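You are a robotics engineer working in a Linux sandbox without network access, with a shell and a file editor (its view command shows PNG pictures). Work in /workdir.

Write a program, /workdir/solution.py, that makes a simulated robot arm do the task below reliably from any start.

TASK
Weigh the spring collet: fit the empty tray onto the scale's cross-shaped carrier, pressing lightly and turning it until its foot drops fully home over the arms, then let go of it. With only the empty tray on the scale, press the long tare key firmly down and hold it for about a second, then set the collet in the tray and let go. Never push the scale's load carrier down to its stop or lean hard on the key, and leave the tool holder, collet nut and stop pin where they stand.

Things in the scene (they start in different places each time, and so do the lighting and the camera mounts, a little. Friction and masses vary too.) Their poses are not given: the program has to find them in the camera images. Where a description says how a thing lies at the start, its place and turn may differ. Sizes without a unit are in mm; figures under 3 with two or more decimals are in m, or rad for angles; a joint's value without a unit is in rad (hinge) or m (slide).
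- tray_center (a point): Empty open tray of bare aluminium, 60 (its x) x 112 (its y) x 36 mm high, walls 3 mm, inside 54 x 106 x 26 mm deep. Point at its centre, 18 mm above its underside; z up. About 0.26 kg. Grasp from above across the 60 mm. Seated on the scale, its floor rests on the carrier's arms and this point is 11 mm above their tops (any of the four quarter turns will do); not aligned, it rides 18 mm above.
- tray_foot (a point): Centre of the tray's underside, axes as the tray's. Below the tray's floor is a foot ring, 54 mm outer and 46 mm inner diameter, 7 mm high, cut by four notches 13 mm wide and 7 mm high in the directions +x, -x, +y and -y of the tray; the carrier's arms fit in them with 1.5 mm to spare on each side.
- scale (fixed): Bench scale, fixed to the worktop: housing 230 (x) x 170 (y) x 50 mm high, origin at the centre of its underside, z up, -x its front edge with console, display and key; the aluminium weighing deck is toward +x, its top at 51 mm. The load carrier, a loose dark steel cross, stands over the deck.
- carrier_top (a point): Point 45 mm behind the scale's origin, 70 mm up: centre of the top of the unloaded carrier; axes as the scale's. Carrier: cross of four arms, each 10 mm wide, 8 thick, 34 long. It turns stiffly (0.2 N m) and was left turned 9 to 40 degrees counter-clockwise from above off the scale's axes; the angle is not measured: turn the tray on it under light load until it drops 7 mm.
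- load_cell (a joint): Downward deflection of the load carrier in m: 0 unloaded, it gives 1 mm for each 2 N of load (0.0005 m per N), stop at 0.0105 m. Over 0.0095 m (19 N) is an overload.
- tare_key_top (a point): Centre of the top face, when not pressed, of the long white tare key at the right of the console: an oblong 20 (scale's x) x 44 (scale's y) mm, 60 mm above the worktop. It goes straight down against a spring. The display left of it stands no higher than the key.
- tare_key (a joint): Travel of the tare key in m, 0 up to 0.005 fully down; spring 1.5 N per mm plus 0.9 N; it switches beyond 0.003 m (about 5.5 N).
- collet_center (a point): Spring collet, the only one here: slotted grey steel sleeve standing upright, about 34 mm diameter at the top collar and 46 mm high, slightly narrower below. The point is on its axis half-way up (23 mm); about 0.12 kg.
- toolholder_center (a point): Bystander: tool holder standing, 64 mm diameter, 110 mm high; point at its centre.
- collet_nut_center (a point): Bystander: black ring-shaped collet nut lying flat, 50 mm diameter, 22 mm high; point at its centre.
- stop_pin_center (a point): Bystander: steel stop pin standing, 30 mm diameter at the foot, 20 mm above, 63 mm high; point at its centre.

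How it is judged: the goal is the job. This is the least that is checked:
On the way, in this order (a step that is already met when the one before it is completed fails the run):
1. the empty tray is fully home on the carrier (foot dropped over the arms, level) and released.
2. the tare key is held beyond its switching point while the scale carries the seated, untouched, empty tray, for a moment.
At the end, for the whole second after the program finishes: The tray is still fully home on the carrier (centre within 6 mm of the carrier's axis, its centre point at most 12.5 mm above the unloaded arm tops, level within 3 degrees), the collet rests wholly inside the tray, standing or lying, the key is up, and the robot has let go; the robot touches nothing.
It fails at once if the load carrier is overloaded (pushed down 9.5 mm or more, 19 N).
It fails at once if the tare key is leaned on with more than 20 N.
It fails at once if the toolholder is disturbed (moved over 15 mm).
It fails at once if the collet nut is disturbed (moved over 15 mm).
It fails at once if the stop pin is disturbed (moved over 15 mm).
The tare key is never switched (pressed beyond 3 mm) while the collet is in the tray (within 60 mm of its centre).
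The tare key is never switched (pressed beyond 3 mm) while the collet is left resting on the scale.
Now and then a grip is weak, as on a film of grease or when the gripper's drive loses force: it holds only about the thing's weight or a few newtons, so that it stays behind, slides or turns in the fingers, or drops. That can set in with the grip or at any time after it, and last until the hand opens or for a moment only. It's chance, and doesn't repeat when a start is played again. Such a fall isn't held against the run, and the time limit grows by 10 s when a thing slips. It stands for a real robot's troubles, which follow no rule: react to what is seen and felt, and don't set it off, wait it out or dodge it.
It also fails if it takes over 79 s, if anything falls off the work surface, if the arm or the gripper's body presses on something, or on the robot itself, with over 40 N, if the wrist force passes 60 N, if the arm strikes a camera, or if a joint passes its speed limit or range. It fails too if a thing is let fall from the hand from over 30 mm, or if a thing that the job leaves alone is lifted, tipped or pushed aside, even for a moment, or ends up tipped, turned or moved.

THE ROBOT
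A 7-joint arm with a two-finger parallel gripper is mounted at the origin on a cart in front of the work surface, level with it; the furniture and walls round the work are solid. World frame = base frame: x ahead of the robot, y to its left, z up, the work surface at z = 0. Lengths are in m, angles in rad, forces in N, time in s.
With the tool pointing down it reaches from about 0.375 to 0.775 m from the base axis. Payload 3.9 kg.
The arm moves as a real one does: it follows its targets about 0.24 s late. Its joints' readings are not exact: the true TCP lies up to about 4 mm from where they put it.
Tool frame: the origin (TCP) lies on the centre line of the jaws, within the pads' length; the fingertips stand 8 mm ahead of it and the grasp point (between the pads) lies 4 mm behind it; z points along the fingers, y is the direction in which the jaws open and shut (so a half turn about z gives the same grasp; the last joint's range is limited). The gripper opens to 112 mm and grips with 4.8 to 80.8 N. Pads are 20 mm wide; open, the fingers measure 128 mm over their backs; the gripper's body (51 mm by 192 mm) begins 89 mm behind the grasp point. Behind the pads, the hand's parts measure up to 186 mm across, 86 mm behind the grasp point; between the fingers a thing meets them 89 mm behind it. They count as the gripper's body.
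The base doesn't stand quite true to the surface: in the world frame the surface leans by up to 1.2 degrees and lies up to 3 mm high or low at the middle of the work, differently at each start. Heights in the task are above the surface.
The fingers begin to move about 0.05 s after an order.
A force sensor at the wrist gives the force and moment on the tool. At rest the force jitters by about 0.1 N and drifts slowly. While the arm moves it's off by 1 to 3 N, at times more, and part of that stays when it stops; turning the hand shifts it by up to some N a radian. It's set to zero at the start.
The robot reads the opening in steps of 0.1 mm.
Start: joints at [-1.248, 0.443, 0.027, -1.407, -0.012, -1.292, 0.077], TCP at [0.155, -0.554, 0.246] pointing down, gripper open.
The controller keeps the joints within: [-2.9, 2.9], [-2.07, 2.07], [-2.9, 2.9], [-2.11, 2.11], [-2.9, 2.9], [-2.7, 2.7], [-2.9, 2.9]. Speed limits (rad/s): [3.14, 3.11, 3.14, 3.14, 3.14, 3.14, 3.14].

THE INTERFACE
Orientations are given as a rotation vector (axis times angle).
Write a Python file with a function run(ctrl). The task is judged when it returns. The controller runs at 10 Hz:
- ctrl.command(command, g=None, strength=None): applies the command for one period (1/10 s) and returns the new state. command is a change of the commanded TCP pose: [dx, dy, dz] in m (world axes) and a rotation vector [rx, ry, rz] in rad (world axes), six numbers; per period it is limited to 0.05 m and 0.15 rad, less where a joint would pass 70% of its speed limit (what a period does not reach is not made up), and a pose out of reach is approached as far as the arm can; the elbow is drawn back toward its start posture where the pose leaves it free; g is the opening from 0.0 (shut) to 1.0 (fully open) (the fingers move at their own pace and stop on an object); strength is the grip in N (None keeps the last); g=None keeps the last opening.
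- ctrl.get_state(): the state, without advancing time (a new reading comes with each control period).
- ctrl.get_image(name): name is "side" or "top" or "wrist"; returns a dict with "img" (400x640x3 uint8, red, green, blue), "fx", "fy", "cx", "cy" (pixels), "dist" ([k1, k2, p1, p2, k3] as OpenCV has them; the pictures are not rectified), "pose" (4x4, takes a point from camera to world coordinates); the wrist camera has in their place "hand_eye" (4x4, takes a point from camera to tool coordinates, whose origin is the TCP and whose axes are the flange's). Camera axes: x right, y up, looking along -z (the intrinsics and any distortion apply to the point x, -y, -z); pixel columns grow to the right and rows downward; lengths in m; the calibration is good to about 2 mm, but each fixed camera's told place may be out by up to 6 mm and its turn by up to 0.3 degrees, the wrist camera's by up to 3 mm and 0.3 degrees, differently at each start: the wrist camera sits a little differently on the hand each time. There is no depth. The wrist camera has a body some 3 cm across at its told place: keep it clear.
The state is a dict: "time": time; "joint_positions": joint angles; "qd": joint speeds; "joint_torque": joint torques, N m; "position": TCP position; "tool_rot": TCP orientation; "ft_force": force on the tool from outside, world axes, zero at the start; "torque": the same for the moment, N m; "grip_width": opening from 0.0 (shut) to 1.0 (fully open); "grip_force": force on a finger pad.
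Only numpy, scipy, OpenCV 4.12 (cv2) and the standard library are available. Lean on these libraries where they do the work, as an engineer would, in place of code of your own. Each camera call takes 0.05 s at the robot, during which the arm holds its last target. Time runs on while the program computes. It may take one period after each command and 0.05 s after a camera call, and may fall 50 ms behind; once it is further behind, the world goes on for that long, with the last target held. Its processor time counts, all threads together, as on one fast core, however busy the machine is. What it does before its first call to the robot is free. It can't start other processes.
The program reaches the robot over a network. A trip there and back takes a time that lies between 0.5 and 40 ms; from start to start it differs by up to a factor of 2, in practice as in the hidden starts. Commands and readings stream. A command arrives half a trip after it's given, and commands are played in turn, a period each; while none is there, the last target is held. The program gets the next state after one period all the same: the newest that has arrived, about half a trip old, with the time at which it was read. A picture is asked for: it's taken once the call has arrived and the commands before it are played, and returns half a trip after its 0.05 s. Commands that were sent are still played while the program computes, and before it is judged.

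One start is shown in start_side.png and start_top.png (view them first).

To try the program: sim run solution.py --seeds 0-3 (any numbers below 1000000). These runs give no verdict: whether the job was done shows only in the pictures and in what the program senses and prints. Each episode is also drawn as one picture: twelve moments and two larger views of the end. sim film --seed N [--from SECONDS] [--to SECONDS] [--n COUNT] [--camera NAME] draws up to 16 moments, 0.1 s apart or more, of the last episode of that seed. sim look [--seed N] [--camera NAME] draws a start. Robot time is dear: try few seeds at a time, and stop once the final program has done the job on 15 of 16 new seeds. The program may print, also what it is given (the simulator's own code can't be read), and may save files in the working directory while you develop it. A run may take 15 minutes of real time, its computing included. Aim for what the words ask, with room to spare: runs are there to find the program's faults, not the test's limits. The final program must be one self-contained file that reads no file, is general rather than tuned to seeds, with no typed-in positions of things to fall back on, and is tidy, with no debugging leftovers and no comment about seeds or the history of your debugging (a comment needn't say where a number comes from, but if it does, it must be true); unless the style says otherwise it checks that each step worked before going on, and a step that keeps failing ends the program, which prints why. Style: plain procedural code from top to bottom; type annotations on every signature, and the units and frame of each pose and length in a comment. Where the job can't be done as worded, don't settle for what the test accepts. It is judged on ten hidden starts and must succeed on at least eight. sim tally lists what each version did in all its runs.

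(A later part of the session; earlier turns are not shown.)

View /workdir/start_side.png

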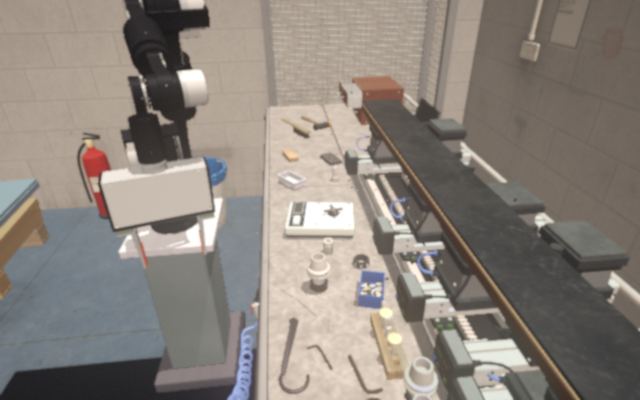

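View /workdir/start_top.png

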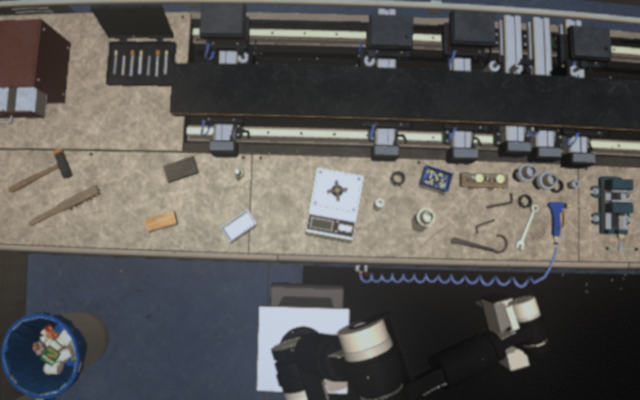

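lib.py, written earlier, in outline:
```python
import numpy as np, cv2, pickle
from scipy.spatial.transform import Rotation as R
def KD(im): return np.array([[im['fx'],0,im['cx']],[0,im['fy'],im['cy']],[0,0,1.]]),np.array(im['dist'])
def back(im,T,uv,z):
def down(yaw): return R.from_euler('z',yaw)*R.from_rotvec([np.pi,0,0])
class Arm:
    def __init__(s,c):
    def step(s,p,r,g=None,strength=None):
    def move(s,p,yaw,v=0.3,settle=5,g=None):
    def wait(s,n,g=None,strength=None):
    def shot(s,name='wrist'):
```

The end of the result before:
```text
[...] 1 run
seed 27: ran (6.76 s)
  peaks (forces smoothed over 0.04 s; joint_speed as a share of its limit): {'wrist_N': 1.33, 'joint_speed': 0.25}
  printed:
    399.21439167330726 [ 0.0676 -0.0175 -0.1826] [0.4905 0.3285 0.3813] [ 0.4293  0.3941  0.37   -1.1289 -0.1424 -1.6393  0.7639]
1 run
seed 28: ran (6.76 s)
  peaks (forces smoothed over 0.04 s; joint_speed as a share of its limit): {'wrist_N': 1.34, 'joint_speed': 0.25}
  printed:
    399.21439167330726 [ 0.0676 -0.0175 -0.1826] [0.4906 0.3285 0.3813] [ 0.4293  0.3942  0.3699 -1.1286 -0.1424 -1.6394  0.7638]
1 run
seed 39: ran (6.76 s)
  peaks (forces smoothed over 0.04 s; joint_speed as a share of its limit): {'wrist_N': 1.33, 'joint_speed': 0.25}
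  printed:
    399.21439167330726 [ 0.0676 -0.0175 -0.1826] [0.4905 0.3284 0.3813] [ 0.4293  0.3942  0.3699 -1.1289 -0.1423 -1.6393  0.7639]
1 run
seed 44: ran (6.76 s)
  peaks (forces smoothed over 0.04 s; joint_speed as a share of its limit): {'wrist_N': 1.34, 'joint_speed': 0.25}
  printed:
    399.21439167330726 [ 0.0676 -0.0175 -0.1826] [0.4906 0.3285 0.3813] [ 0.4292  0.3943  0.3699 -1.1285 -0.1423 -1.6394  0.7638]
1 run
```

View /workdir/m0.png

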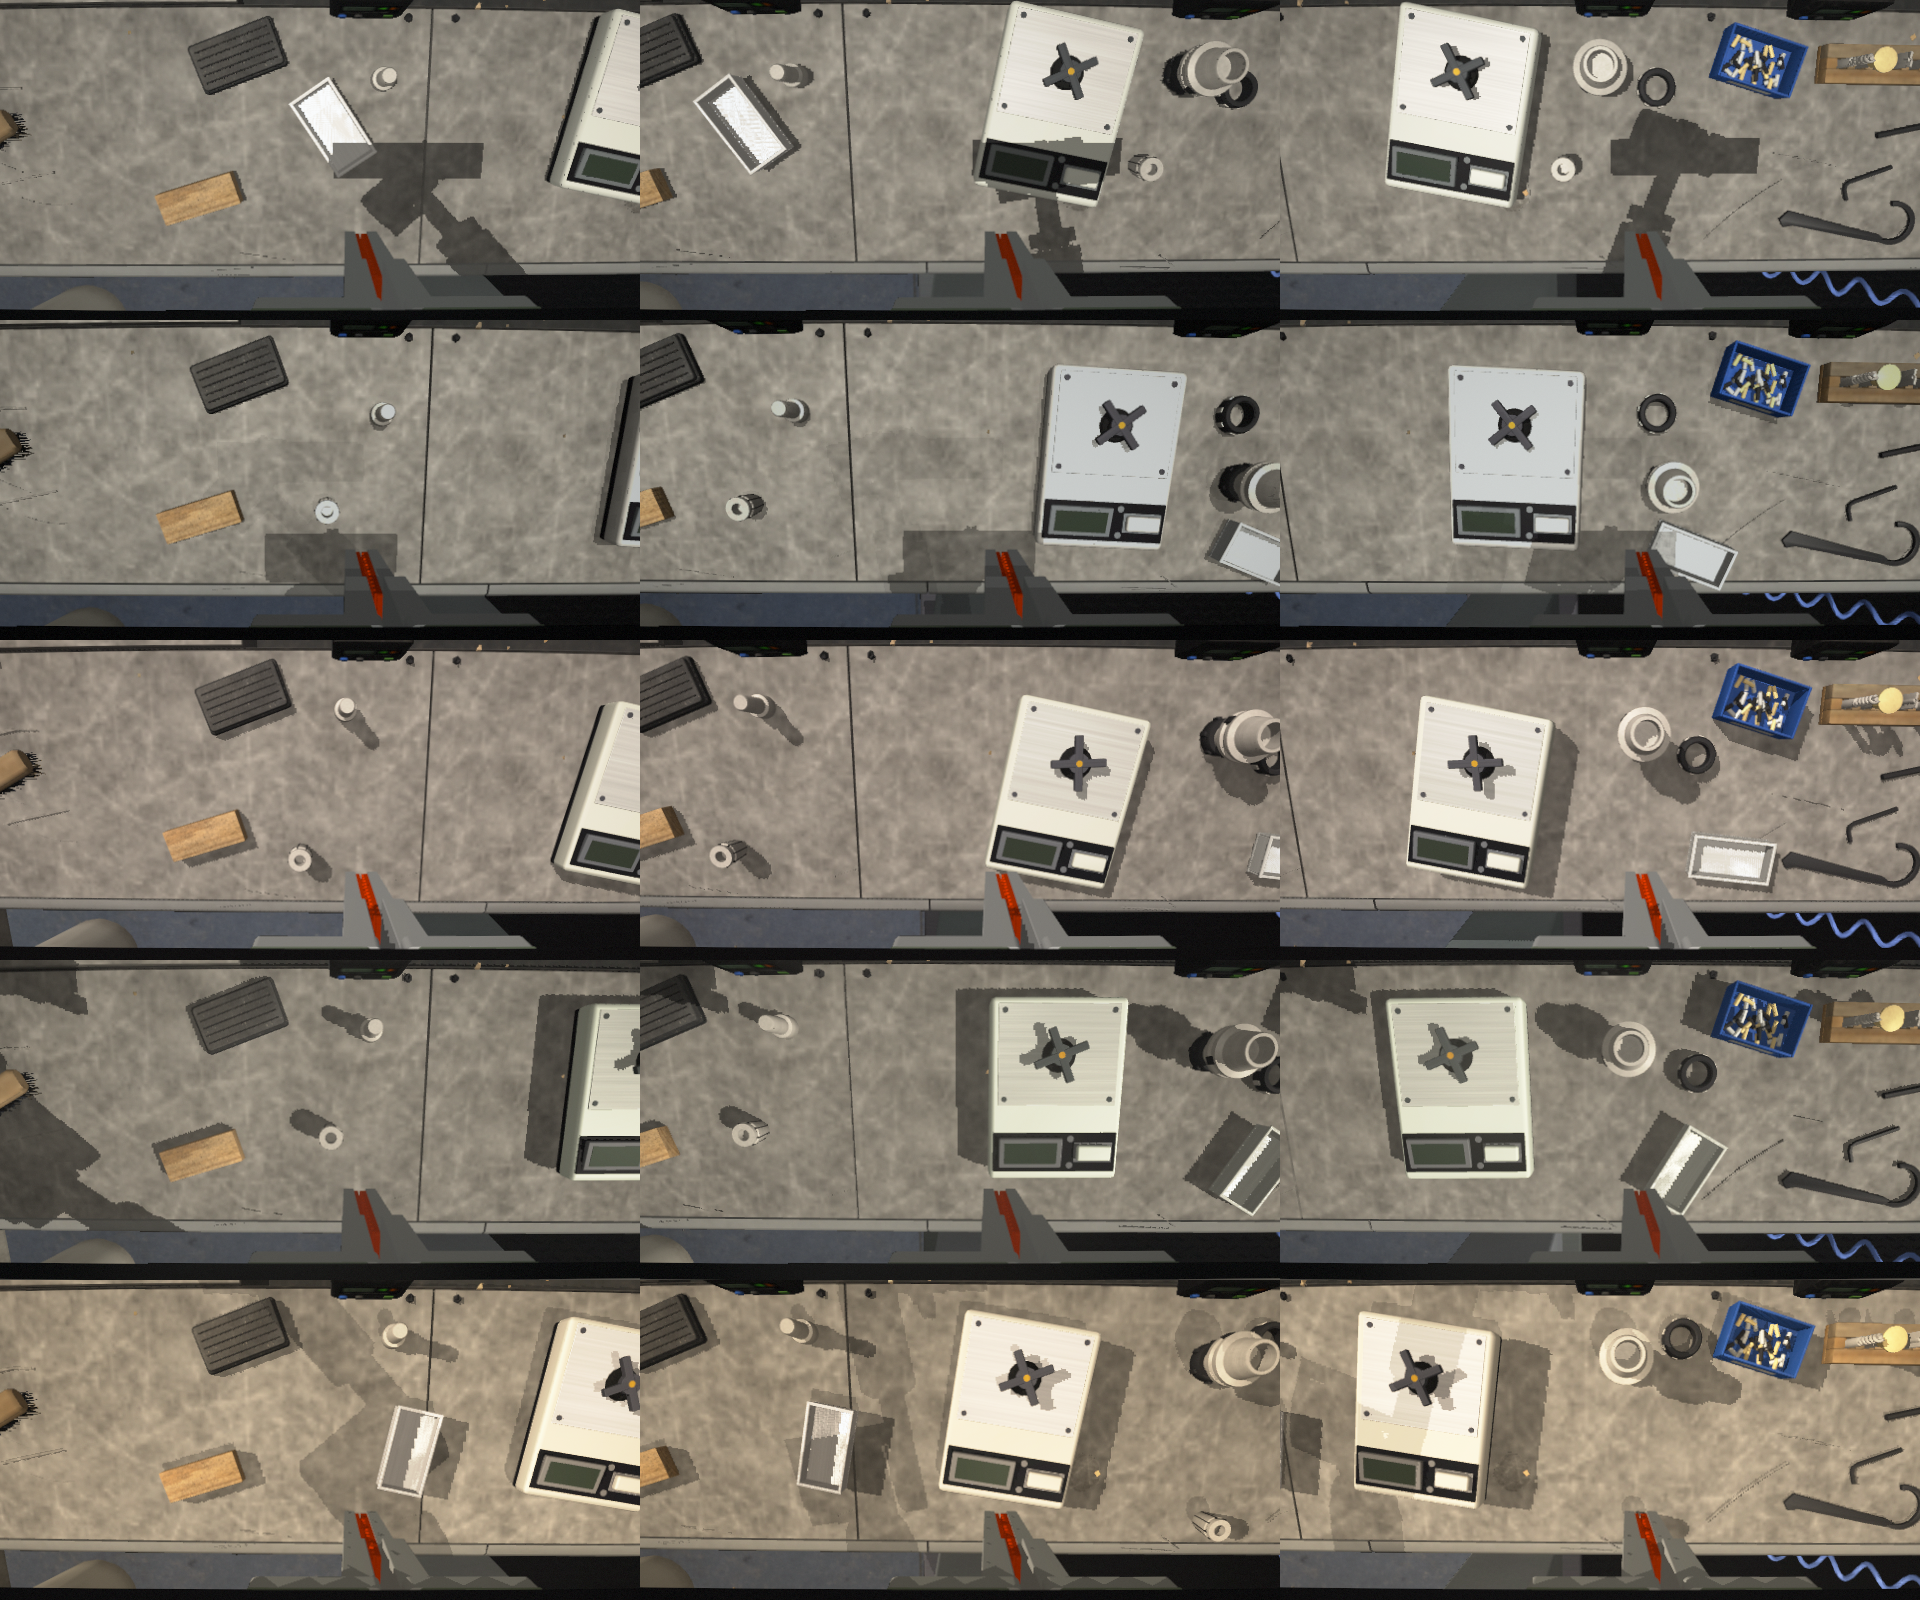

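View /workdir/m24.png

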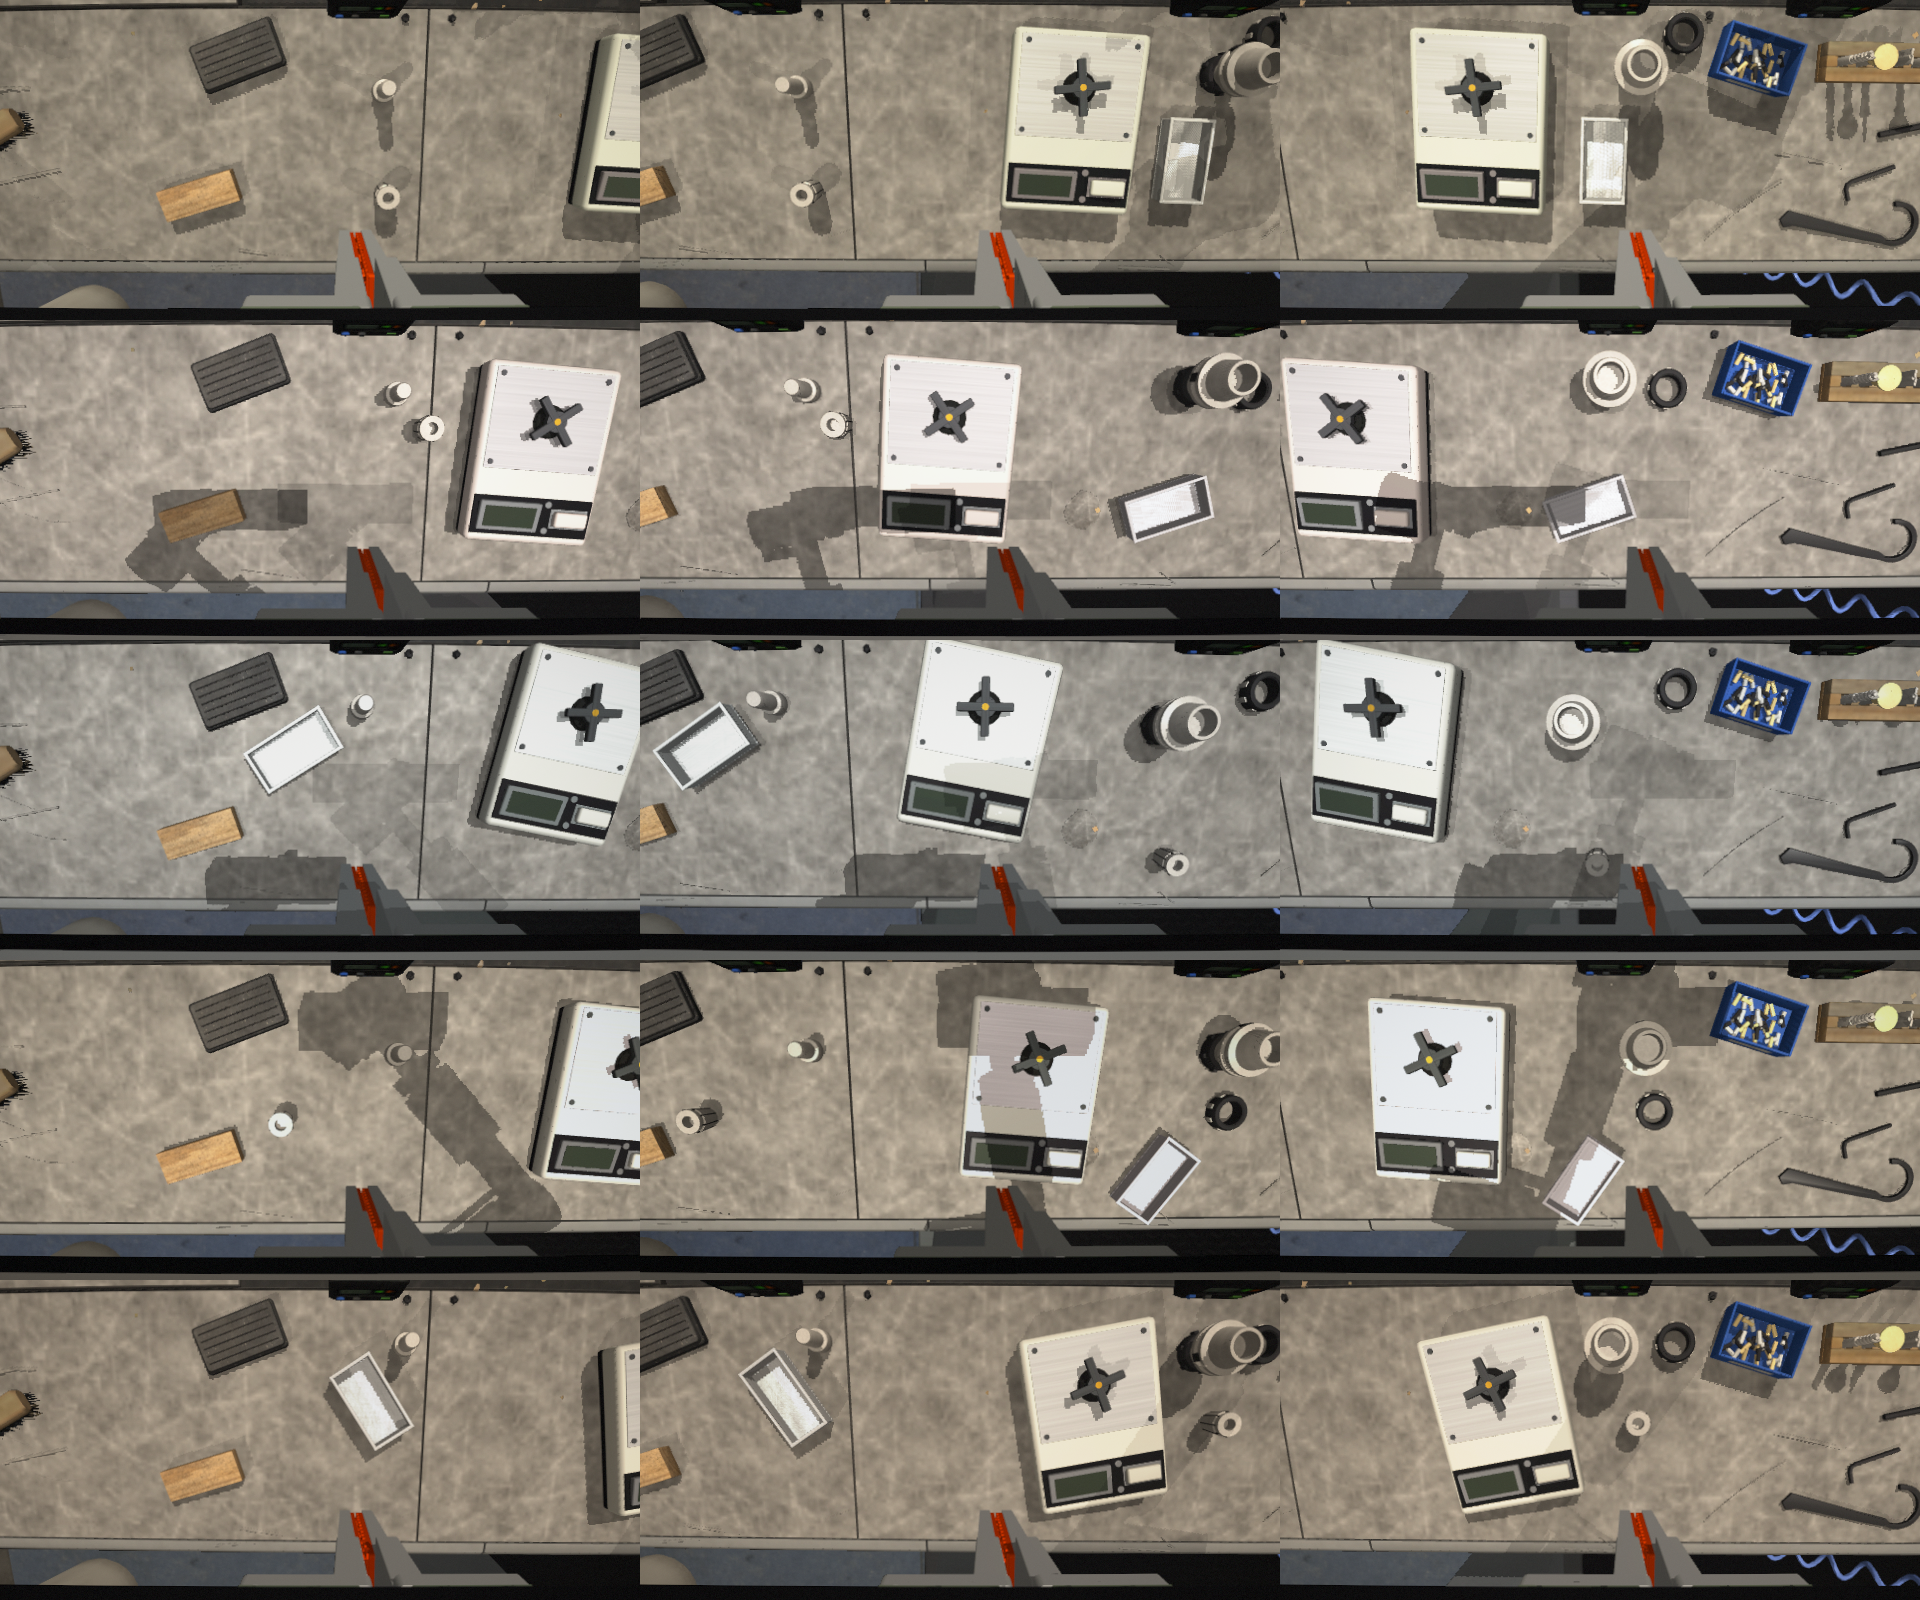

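```bash
cd /workdir; cat > meas.py <<'E'
from lib import *
def camT(im):
    st=im['state'];T=np.eye(4);T[:3,:3]=R.from_rotvec(st['tool_rot']).as_matrix();T[:3,3]=st['position'];return T@im['hand_eye']
def proj(im,P):
    T=np.linalg.inv(camT(im));c=(P@T[:3,:3].T+T[:3,3])*[1,-1,-1];K,D=KD(im)
    n=c[:,:2]/c[:,2:];n=n*(1+D[0]*(n**2).sum(1))[:,None];return n*[K[0,0],K[1,1]]+K[:2,2]
def rect(im,c,yaw,z,hw,hh,res):
    u,v=np.meshgrid(np.arange(-hw,hw,res),np.arange(-hh,hh,res))
    P=np.c_[-v.ravel(),-u.ravel(),0*u.ravel()]@R.from_euler('z',yaw).as_matrix().T+[c[0],c[1],z]
    m=proj(im,P).reshape(*u.shape,2).astype(np.float32);return cv2.remap(im['img'][...,::-1],m,None,cv2.INTER_CUBIC)
def tri(ims,uvs):
    A=np.zeros((3,3));b=np.zeros(3)
    for im,uv in zip(ims,uvs):
        T=camT(im);d=back(im,T,uv,0)[0]-T[:3,3];d/=np.linalg.norm(d);M=np.eye(3)-np.outer(d,d);A+=M;b+=M@T[:3,3]
    return np.linalg.solve(A,b)
if __name__=='__main__':
    l,s=pickle.load(open('d/p1.pkl','rb'))
    c=tri([s[3],s[4],s[8]],[(90.4,47.07),(512.5,50.63),(362.73,152.25)]);print(c)
    o=[]
    for im,z in ((s[11],c[2]-.019),(s[11],c[2]-.010),(s[8],c[2])):
        x=rect(im,c,np.radians(10.3),z,.1,.18,.00025)[400:]
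        for k in range(0,800,40): cv2.line(x,(k,0),(k,1040),(255,0,0) if k!=400 else (0,0,255),1)
        for k in range(0,1040,40): cv2.line(x,(0,k),(800,k),(255,0,0) if k!=320 else (0,0,255),1)
        o.append(x)
    cv2.imwrite('m.png',np.hstack(o[:2]));cv2.imwrite('m0.png',o[2][:640])
    l,s=pickle.load(open('d/survey_28.pkl','rb'))
    f=lambda im,x,y:cv2.resize(im['img'][y-50:y+50,x-70:x+70,::-1],None,fx=6,fy=6,interpolation=cv2.INTER_CUBIC)
    cv2.imwrite('m24.png',np.vstack([np.hstack([f(s[0],292,80),f(s[1],540,80)]),np.hstack([f(s[0],396,52),f(s[1],128,60)])]))
E
python3 meas.py
```

View /workdir/m.png

View /workdir/m0.png

View /workdir/m24.png

```text
[0.5821 0.0626 0.069 ]
```

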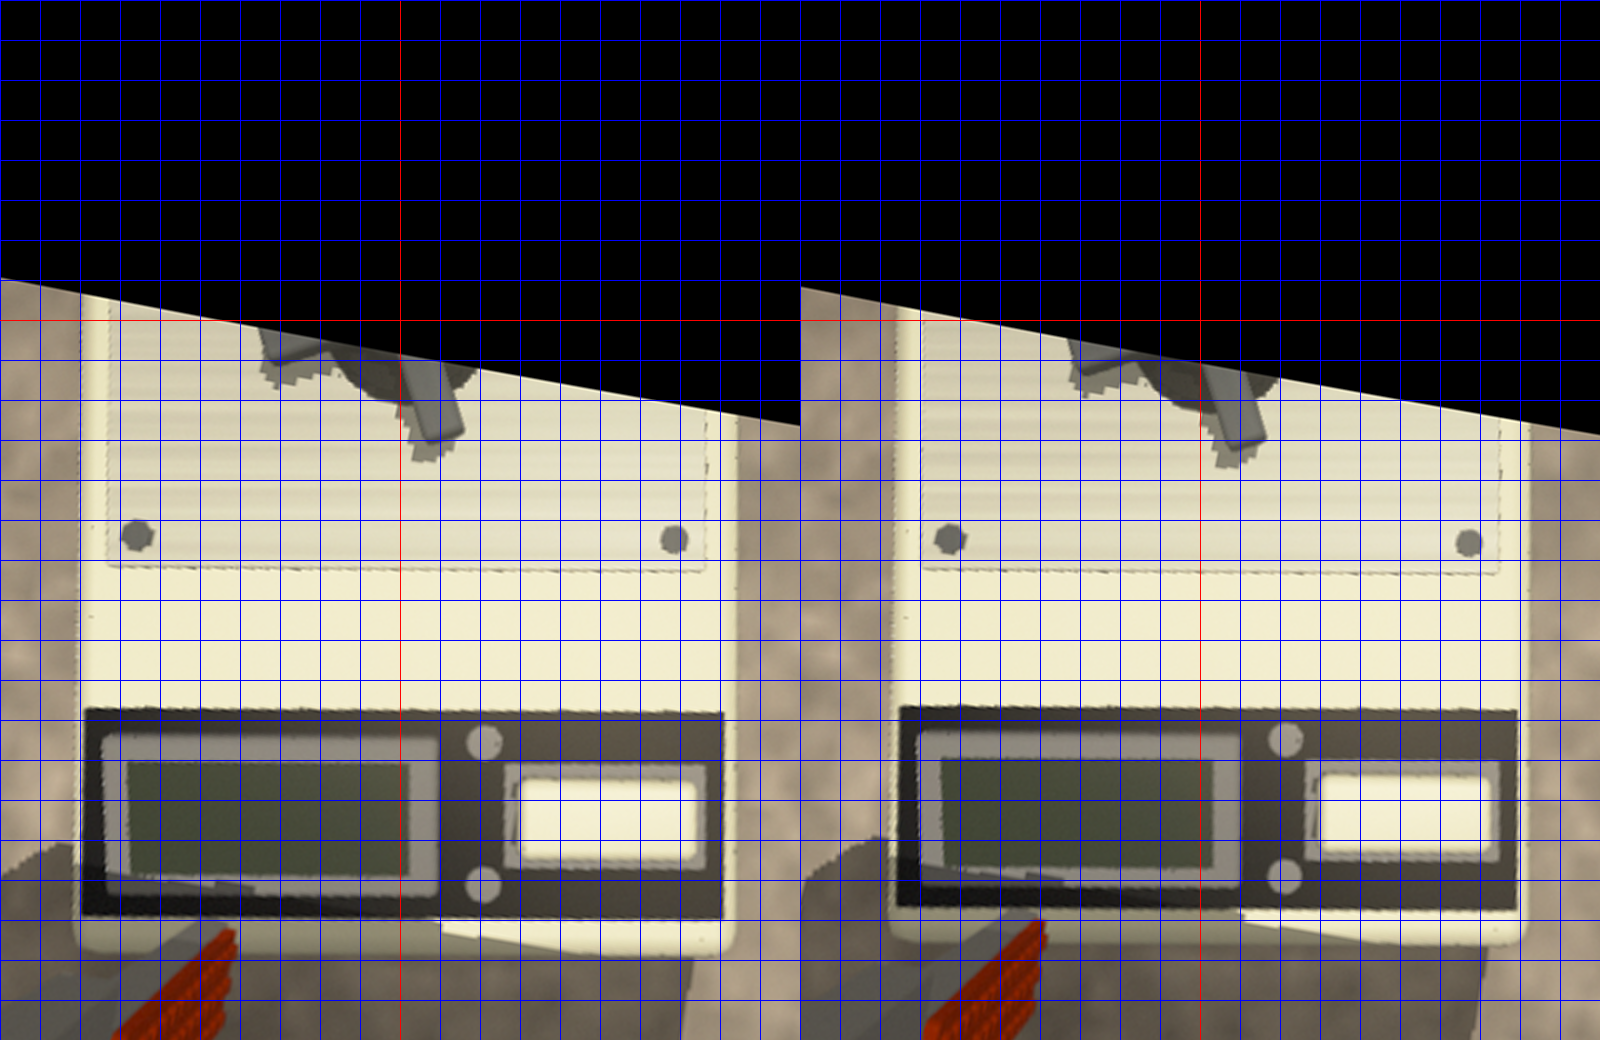

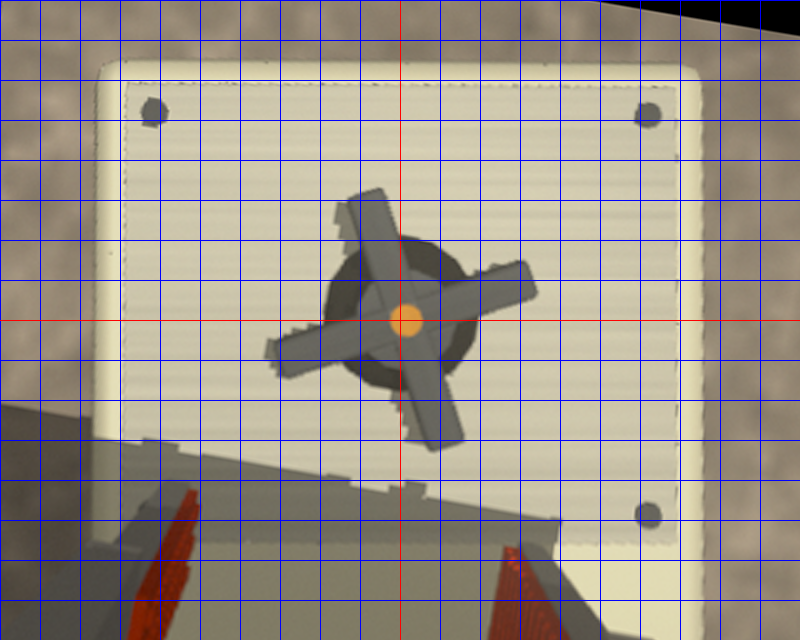

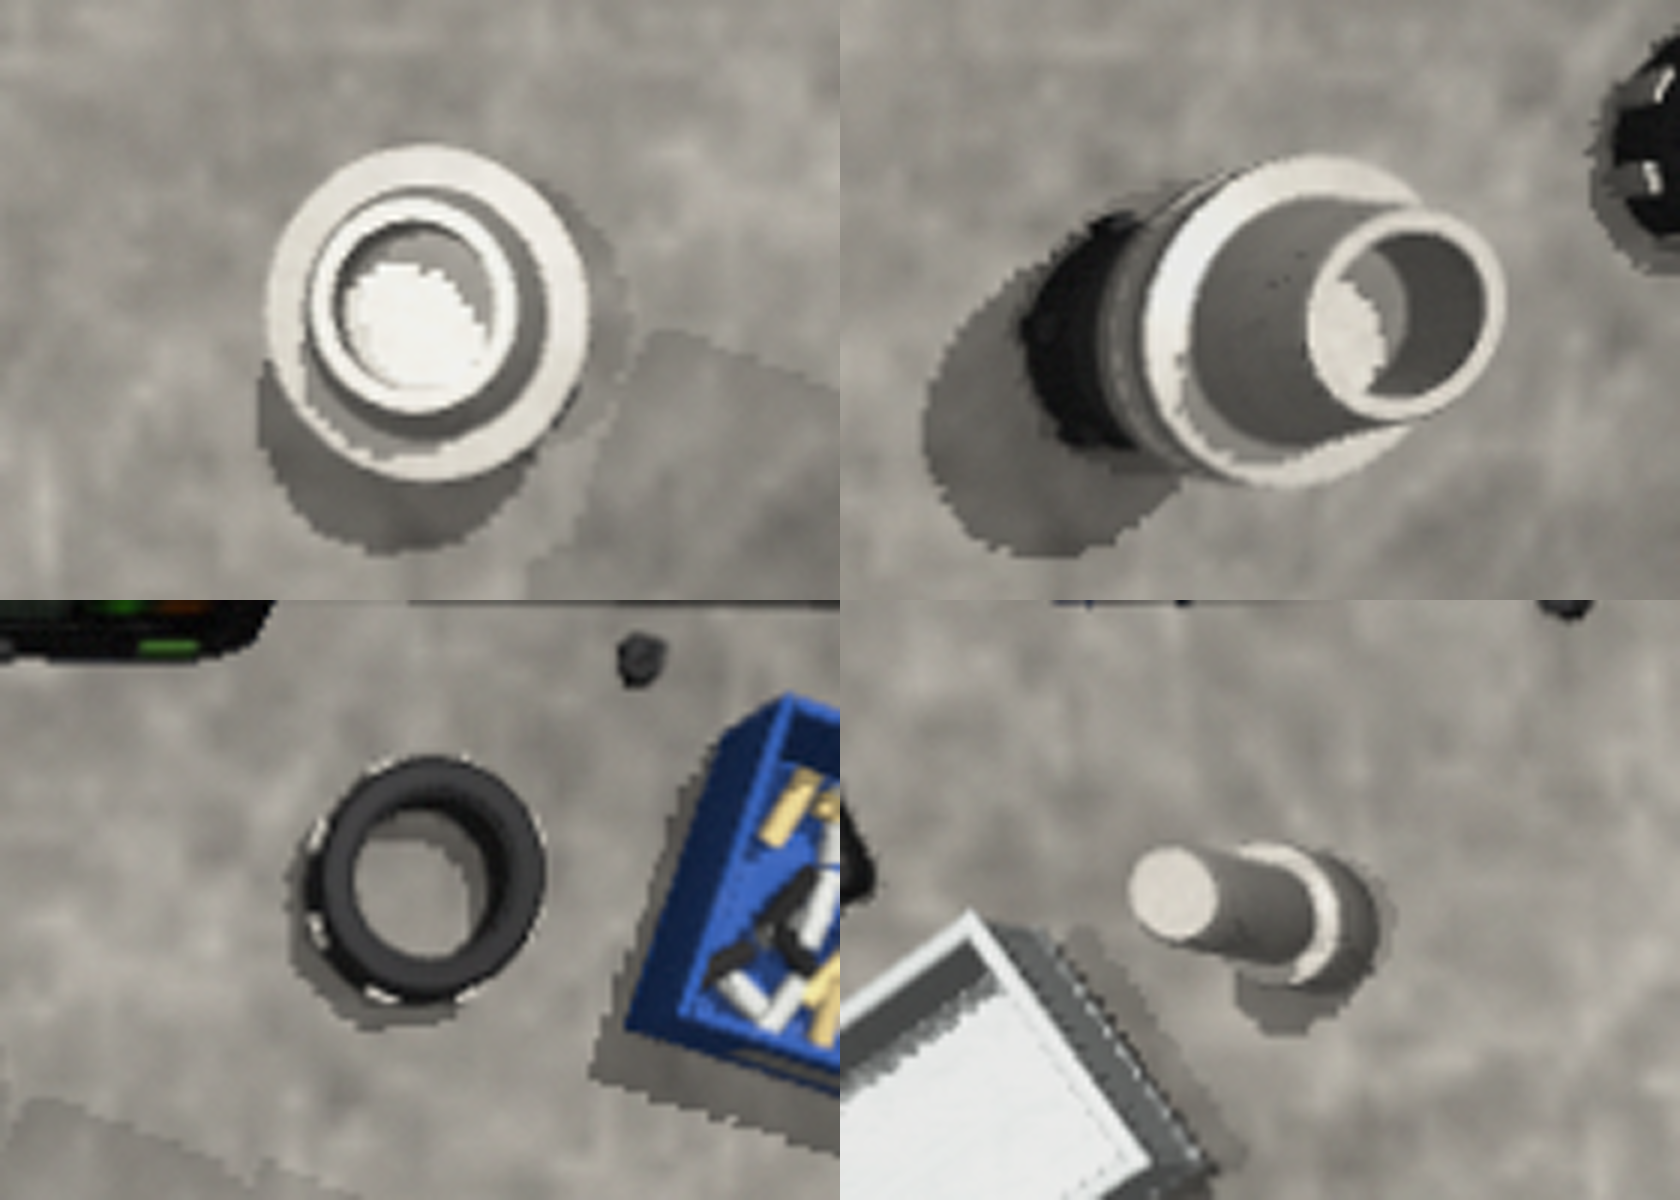

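```bash
cd /workdir; cat > t.py <<'E'
from meas import *
l,s=pickle.load(open('d/survey_28.pkl','rb'))
def p(x0,y0,X,Y): return (x0-70+(X%840+.5)/6-.5,y0-50+(Y%600+.5)/6-.5)
for n,a,b,w in (('top',(414,304),(1407,314),208),('bore',(414,304),(1407,314),165),('flange',(428,312),(1298,321),322)):
    c=tri(s[:2],[p(292,80,*a),p(540,80,*b)]); d=-(np.linalg.inv(camT(s[0]))@np.r_[c,1])[2]; print(n,c,w/6*d/399.2)
c=back(s[0],camT(s[0]),[p(396,52,323,880),p(396,52,546,880),p(396,52,353,880),p(396,52,517,880)],.022);print(c[0]-c[1],c[2]-c[3])
c=back(s[1],camT(s[1]),[p(128,60,1173,893)],.063);print(c)
for z in (.012,.015,.018,.021): print(z,back(s[1],camT(s[1]),[p(128,60,1275,913)],z))
l,s=pickle.load(open('d/p1.pkl','rb'))
# finger outline in tool frame
im=s[7];H=im['hand_eye']
for uv in [(340,231),(371,231),(337,258),(334,293),(386,258),(395,258),(420,297)]:
    K,D=KD(im); n=cv2.undistortPoints(np.array(uv,float).reshape(-1,1,2),K,D).reshape(2); d=H[:3,:3]@[n[0],-n[1],-1]
    print(uv,[H[:3,3]+d*(x-H[0,3])/d[0] for x in (0.01,)])
im=s[8]
for uv in [(410,232),(431,273),(445,273),(440,258),(475,260),(290,232),(281,272)]:
    K,D=KD(im); n=cv2.undistortPoints(np.array(uv,float).reshape(-1,1,2),K,D).reshape(2); d=H[:3,:3]@[n[0],-n[1],-1]
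    print(uv,[H[:3,3]+d*(x-H[0,3])/d[0] for x in (0.01,)])
cv2.imwrite('m.png',np.vstack([cv2.resize(cv2.convertScaleAbs(s[i]['img'][215:325,:,::-1],alpha=1.6),None,fx=3,fy=3,interpolation=cv2.INTER_CUBIC) for i in (7,8,13)]))
E
python3 t.py; sim film --seed 1 --from 11 --to 14.5 --n 4 --camera side
```

View /workdir/m.png

```text
top [ 0.5868 -0.2189  0.1103] 0.037783948016450686
bore [ 0.5868 -0.2189  0.1103] 0.029972843378434443
flange [ 0.5877 -0.2187  0.0731] 0.06333767681179778
[-0.0002  0.048   0.    ] [-0.0001  0.0353  0.    ]
[[0.6157 0.2986 0.063 ]]
0.012 [[0.6173 0.3021 0.012 ]]
0.015 [[0.617  0.3007 0.015 ]]
0.018 [[0.6167 0.2993 0.018 ]]
0.021 [[0.6163 0.2979 0.021 ]]
(340, 231) [array([ 0.01  , -0.0097,  0.0025])]
(371, 231) [array([0.01  , 0.0053, 0.0025])]
(337, 258) [array([ 0.01  , -0.0123, -0.0334])]
(334, 293) [array([ 0.01  , -0.0143, -0.0643])]
(386, 258) [array([ 0.01  ,  0.0071, -0.0334])]
(395, 258) [array([ 0.01  ,  0.0107, -0.0334])]
(420, 297) [array([ 0.01  ,  0.0127, -0.0672])]
(410, 232) [array([0.01  , 0.0239, 0.0009])]
(431, 273) [array([ 0.01  ,  0.0211, -0.0484])]
(445, 273) [array([ 0.01  ,  0.0262, -0.0484])]
(440, 258) [array([ 0.01  ,  0.0286, -0.0335])]
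(475, 260) [array([ 0.01  ,  0.0418, -0.0357])]
(290, 232) [array([ 0.01  , -0.0338,  0.0009])]
(281, 272) [array([ 0.01  , -0.0331, -0.0474])]
picture: /workdir/pics/part_0_1.png
```

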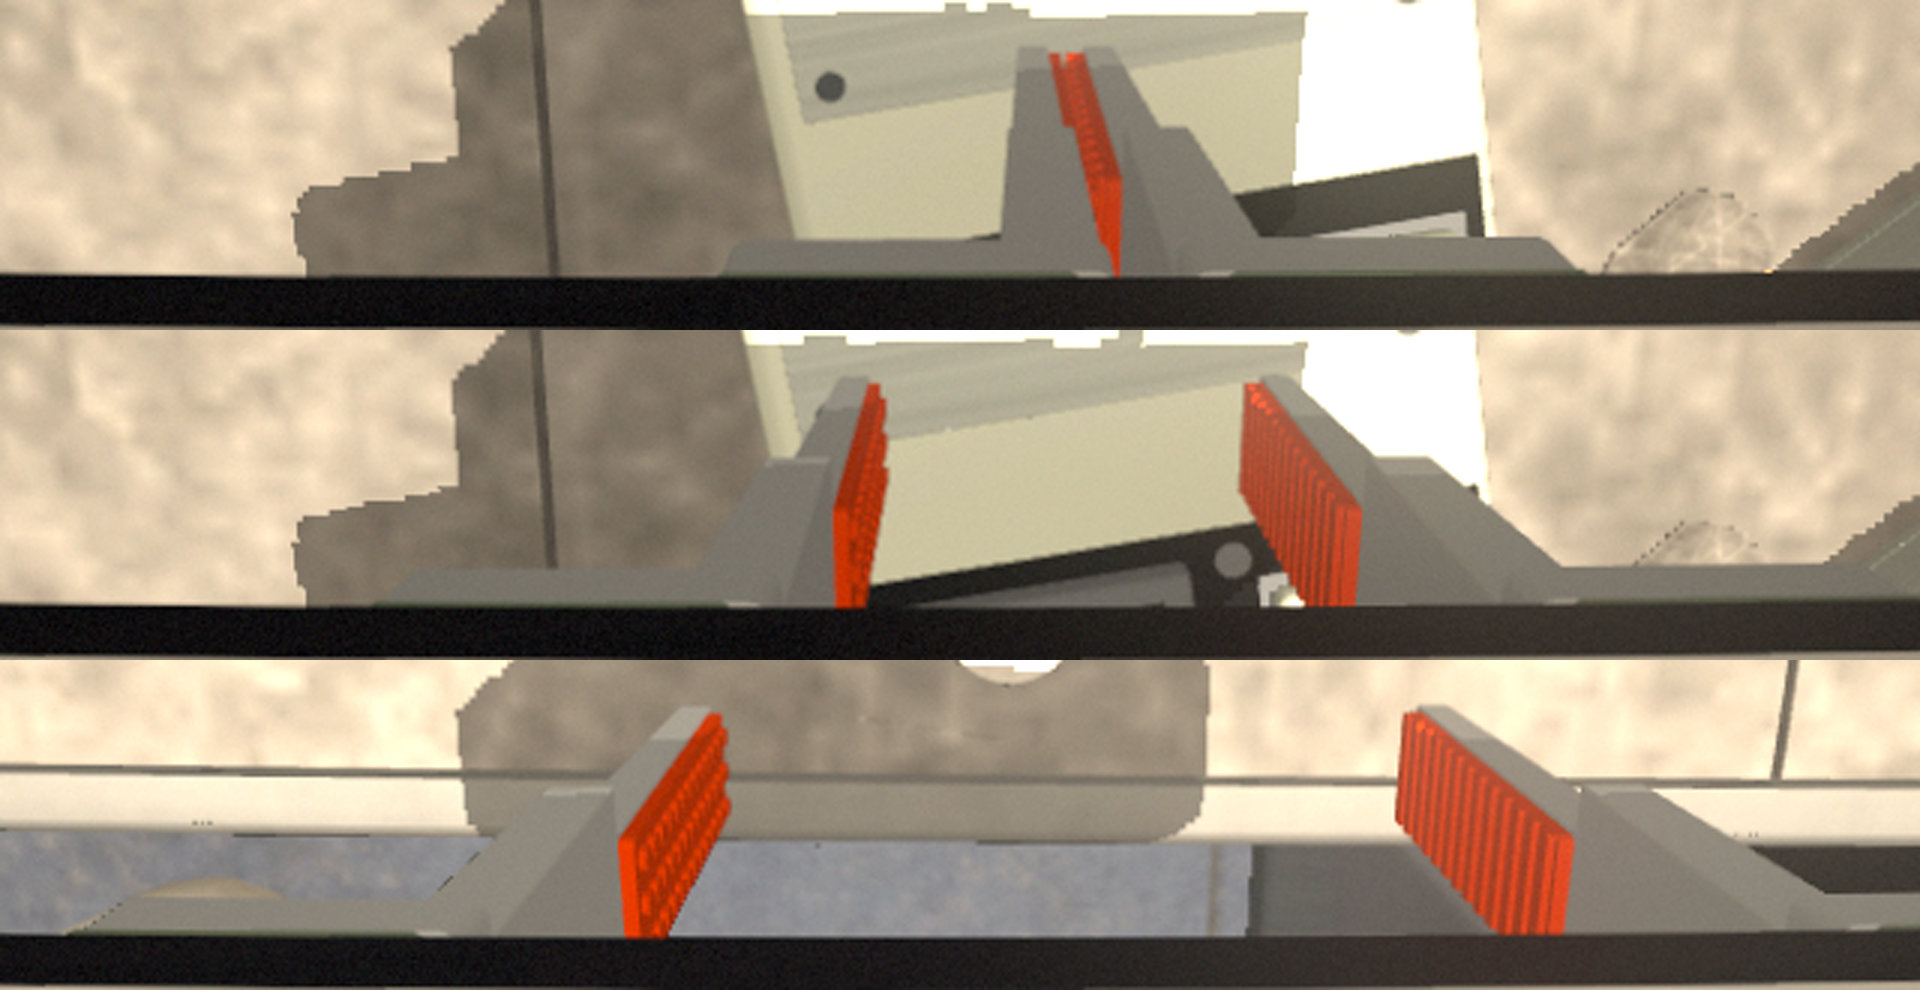

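```bash
cd /workdir; for s in $(seq 0 59); do f=$(sim look --seed $s --camera wrist | awk '{print $2}'); cp $f looks/wrist_$s.png; done; cat > t.py <<'E'
from meas import *
im=pickle.load(open('d/survey_28.pkl','rb'))[1][0];K,D=KD(im);H=im['hand_eye']
F=[];o=[]
for s in range(60):
    x=cv2.undistort(cv2.imread(f'looks/wrist_{s}.png'),K,D);h=cv2.cvtColor(x,cv2.COLOR_BGR2HSV_FULL)
    f=x.astype(np.float32)+8;red=f[...,2]/f.sum(2)
    m=(red>0.55).astype(np.uint8);m[:200]=0
    n,lab,st,c=cv2.connectedComponentsWithStats(m);ks=1+np.argsort(-st[1:,4])[:2];ks=ks[np.argsort(c[ks,0])]
    r=[]
    for k in ks:
        v,u=np.nonzero(lab==k); r+=[u.min(),u.max(),v.min(),v.max(),len(u)]
    F.append(r)
    if s<12:
        y=x.copy();y[np.isin(lab,ks)&(cv2.erode(m,None)==0)]=(0,255,0);o.append(cv2.resize(np.hstack([y[215:320,190:260],y[215:320,455:540]]),None,fx=3,fy=3,interpolation=cv2.INTER_NEAREST))
F=np.array(F);print(F[:20]);print(F.mean(0),F.std(0),F.min(0),F.max(0),sep='\n')
cv2.imwrite('m.png',np.vstack([np.hstack(o[i:i+4]) for i in (0,4,8)]))
E
python3 t.py
```

View /workdir/m.png

```text
[[ 214  247  235  310 1504  471  533  233  309 2776]
 [ 206  248  200  308 1656  466  525  232  307 2654]
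 [ 214  247  234  309 1507  470  531  234  310 2706]
 [ 211  245  231  304 1522  471  532  230  303 2708]
 [ 213  247  228  294 1362  468  528  227  293 2462]
 [ 214  248  225  291 1385  471  532  225  291 2526]
 [ 212  247  233  307 1572  473  536  231  307 2842]
 [ 209  244  232  303 1536  469  529  230  303 2643]
 [ 208  248  200  306 1638  468  529  232  307 2711]
 [ 214  248  235  304 1413  473  535  230  304 2762]
 [ 208  247  200  306 1582  464  523  232  305 2595]
 [ 215  249  234  308 1488  470  531  234  309 2746]
 [ 209  244  230  302 1547  471  533  229  302 2746]
 [ 215  249  231  306 1498  474  536  231  306 2795]
 [ 213  247  234  308 1455  471  532  232  308 2730]
 [ 203  244  200  303 1312  466  526  231  303 2661]
 [ 210  244  235  311 1476  470  531  234  312 2767]
 [ 208  244  228  299 1572  470  533  228  300 2761]
 [ 212  246  235  313 1571  471  534  235  314 2864]
 [ 208  213  272  304  149  467  526  231  306 2669]]
[ 210.8667  245.45    225.4     301.85   1454.5333  469.35    530.1167  229.6667  301.9667 2663.4167]
[  3.0685   4.9444  15.3191   6.1124 248.4763   2.5022   3.6473   2.879    6.1643 105.9816]
[ 203  213  200  290  149  464  522  224  290 2446]
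[ 217  250  272  313 1656  475  538  235  314 2896]
```

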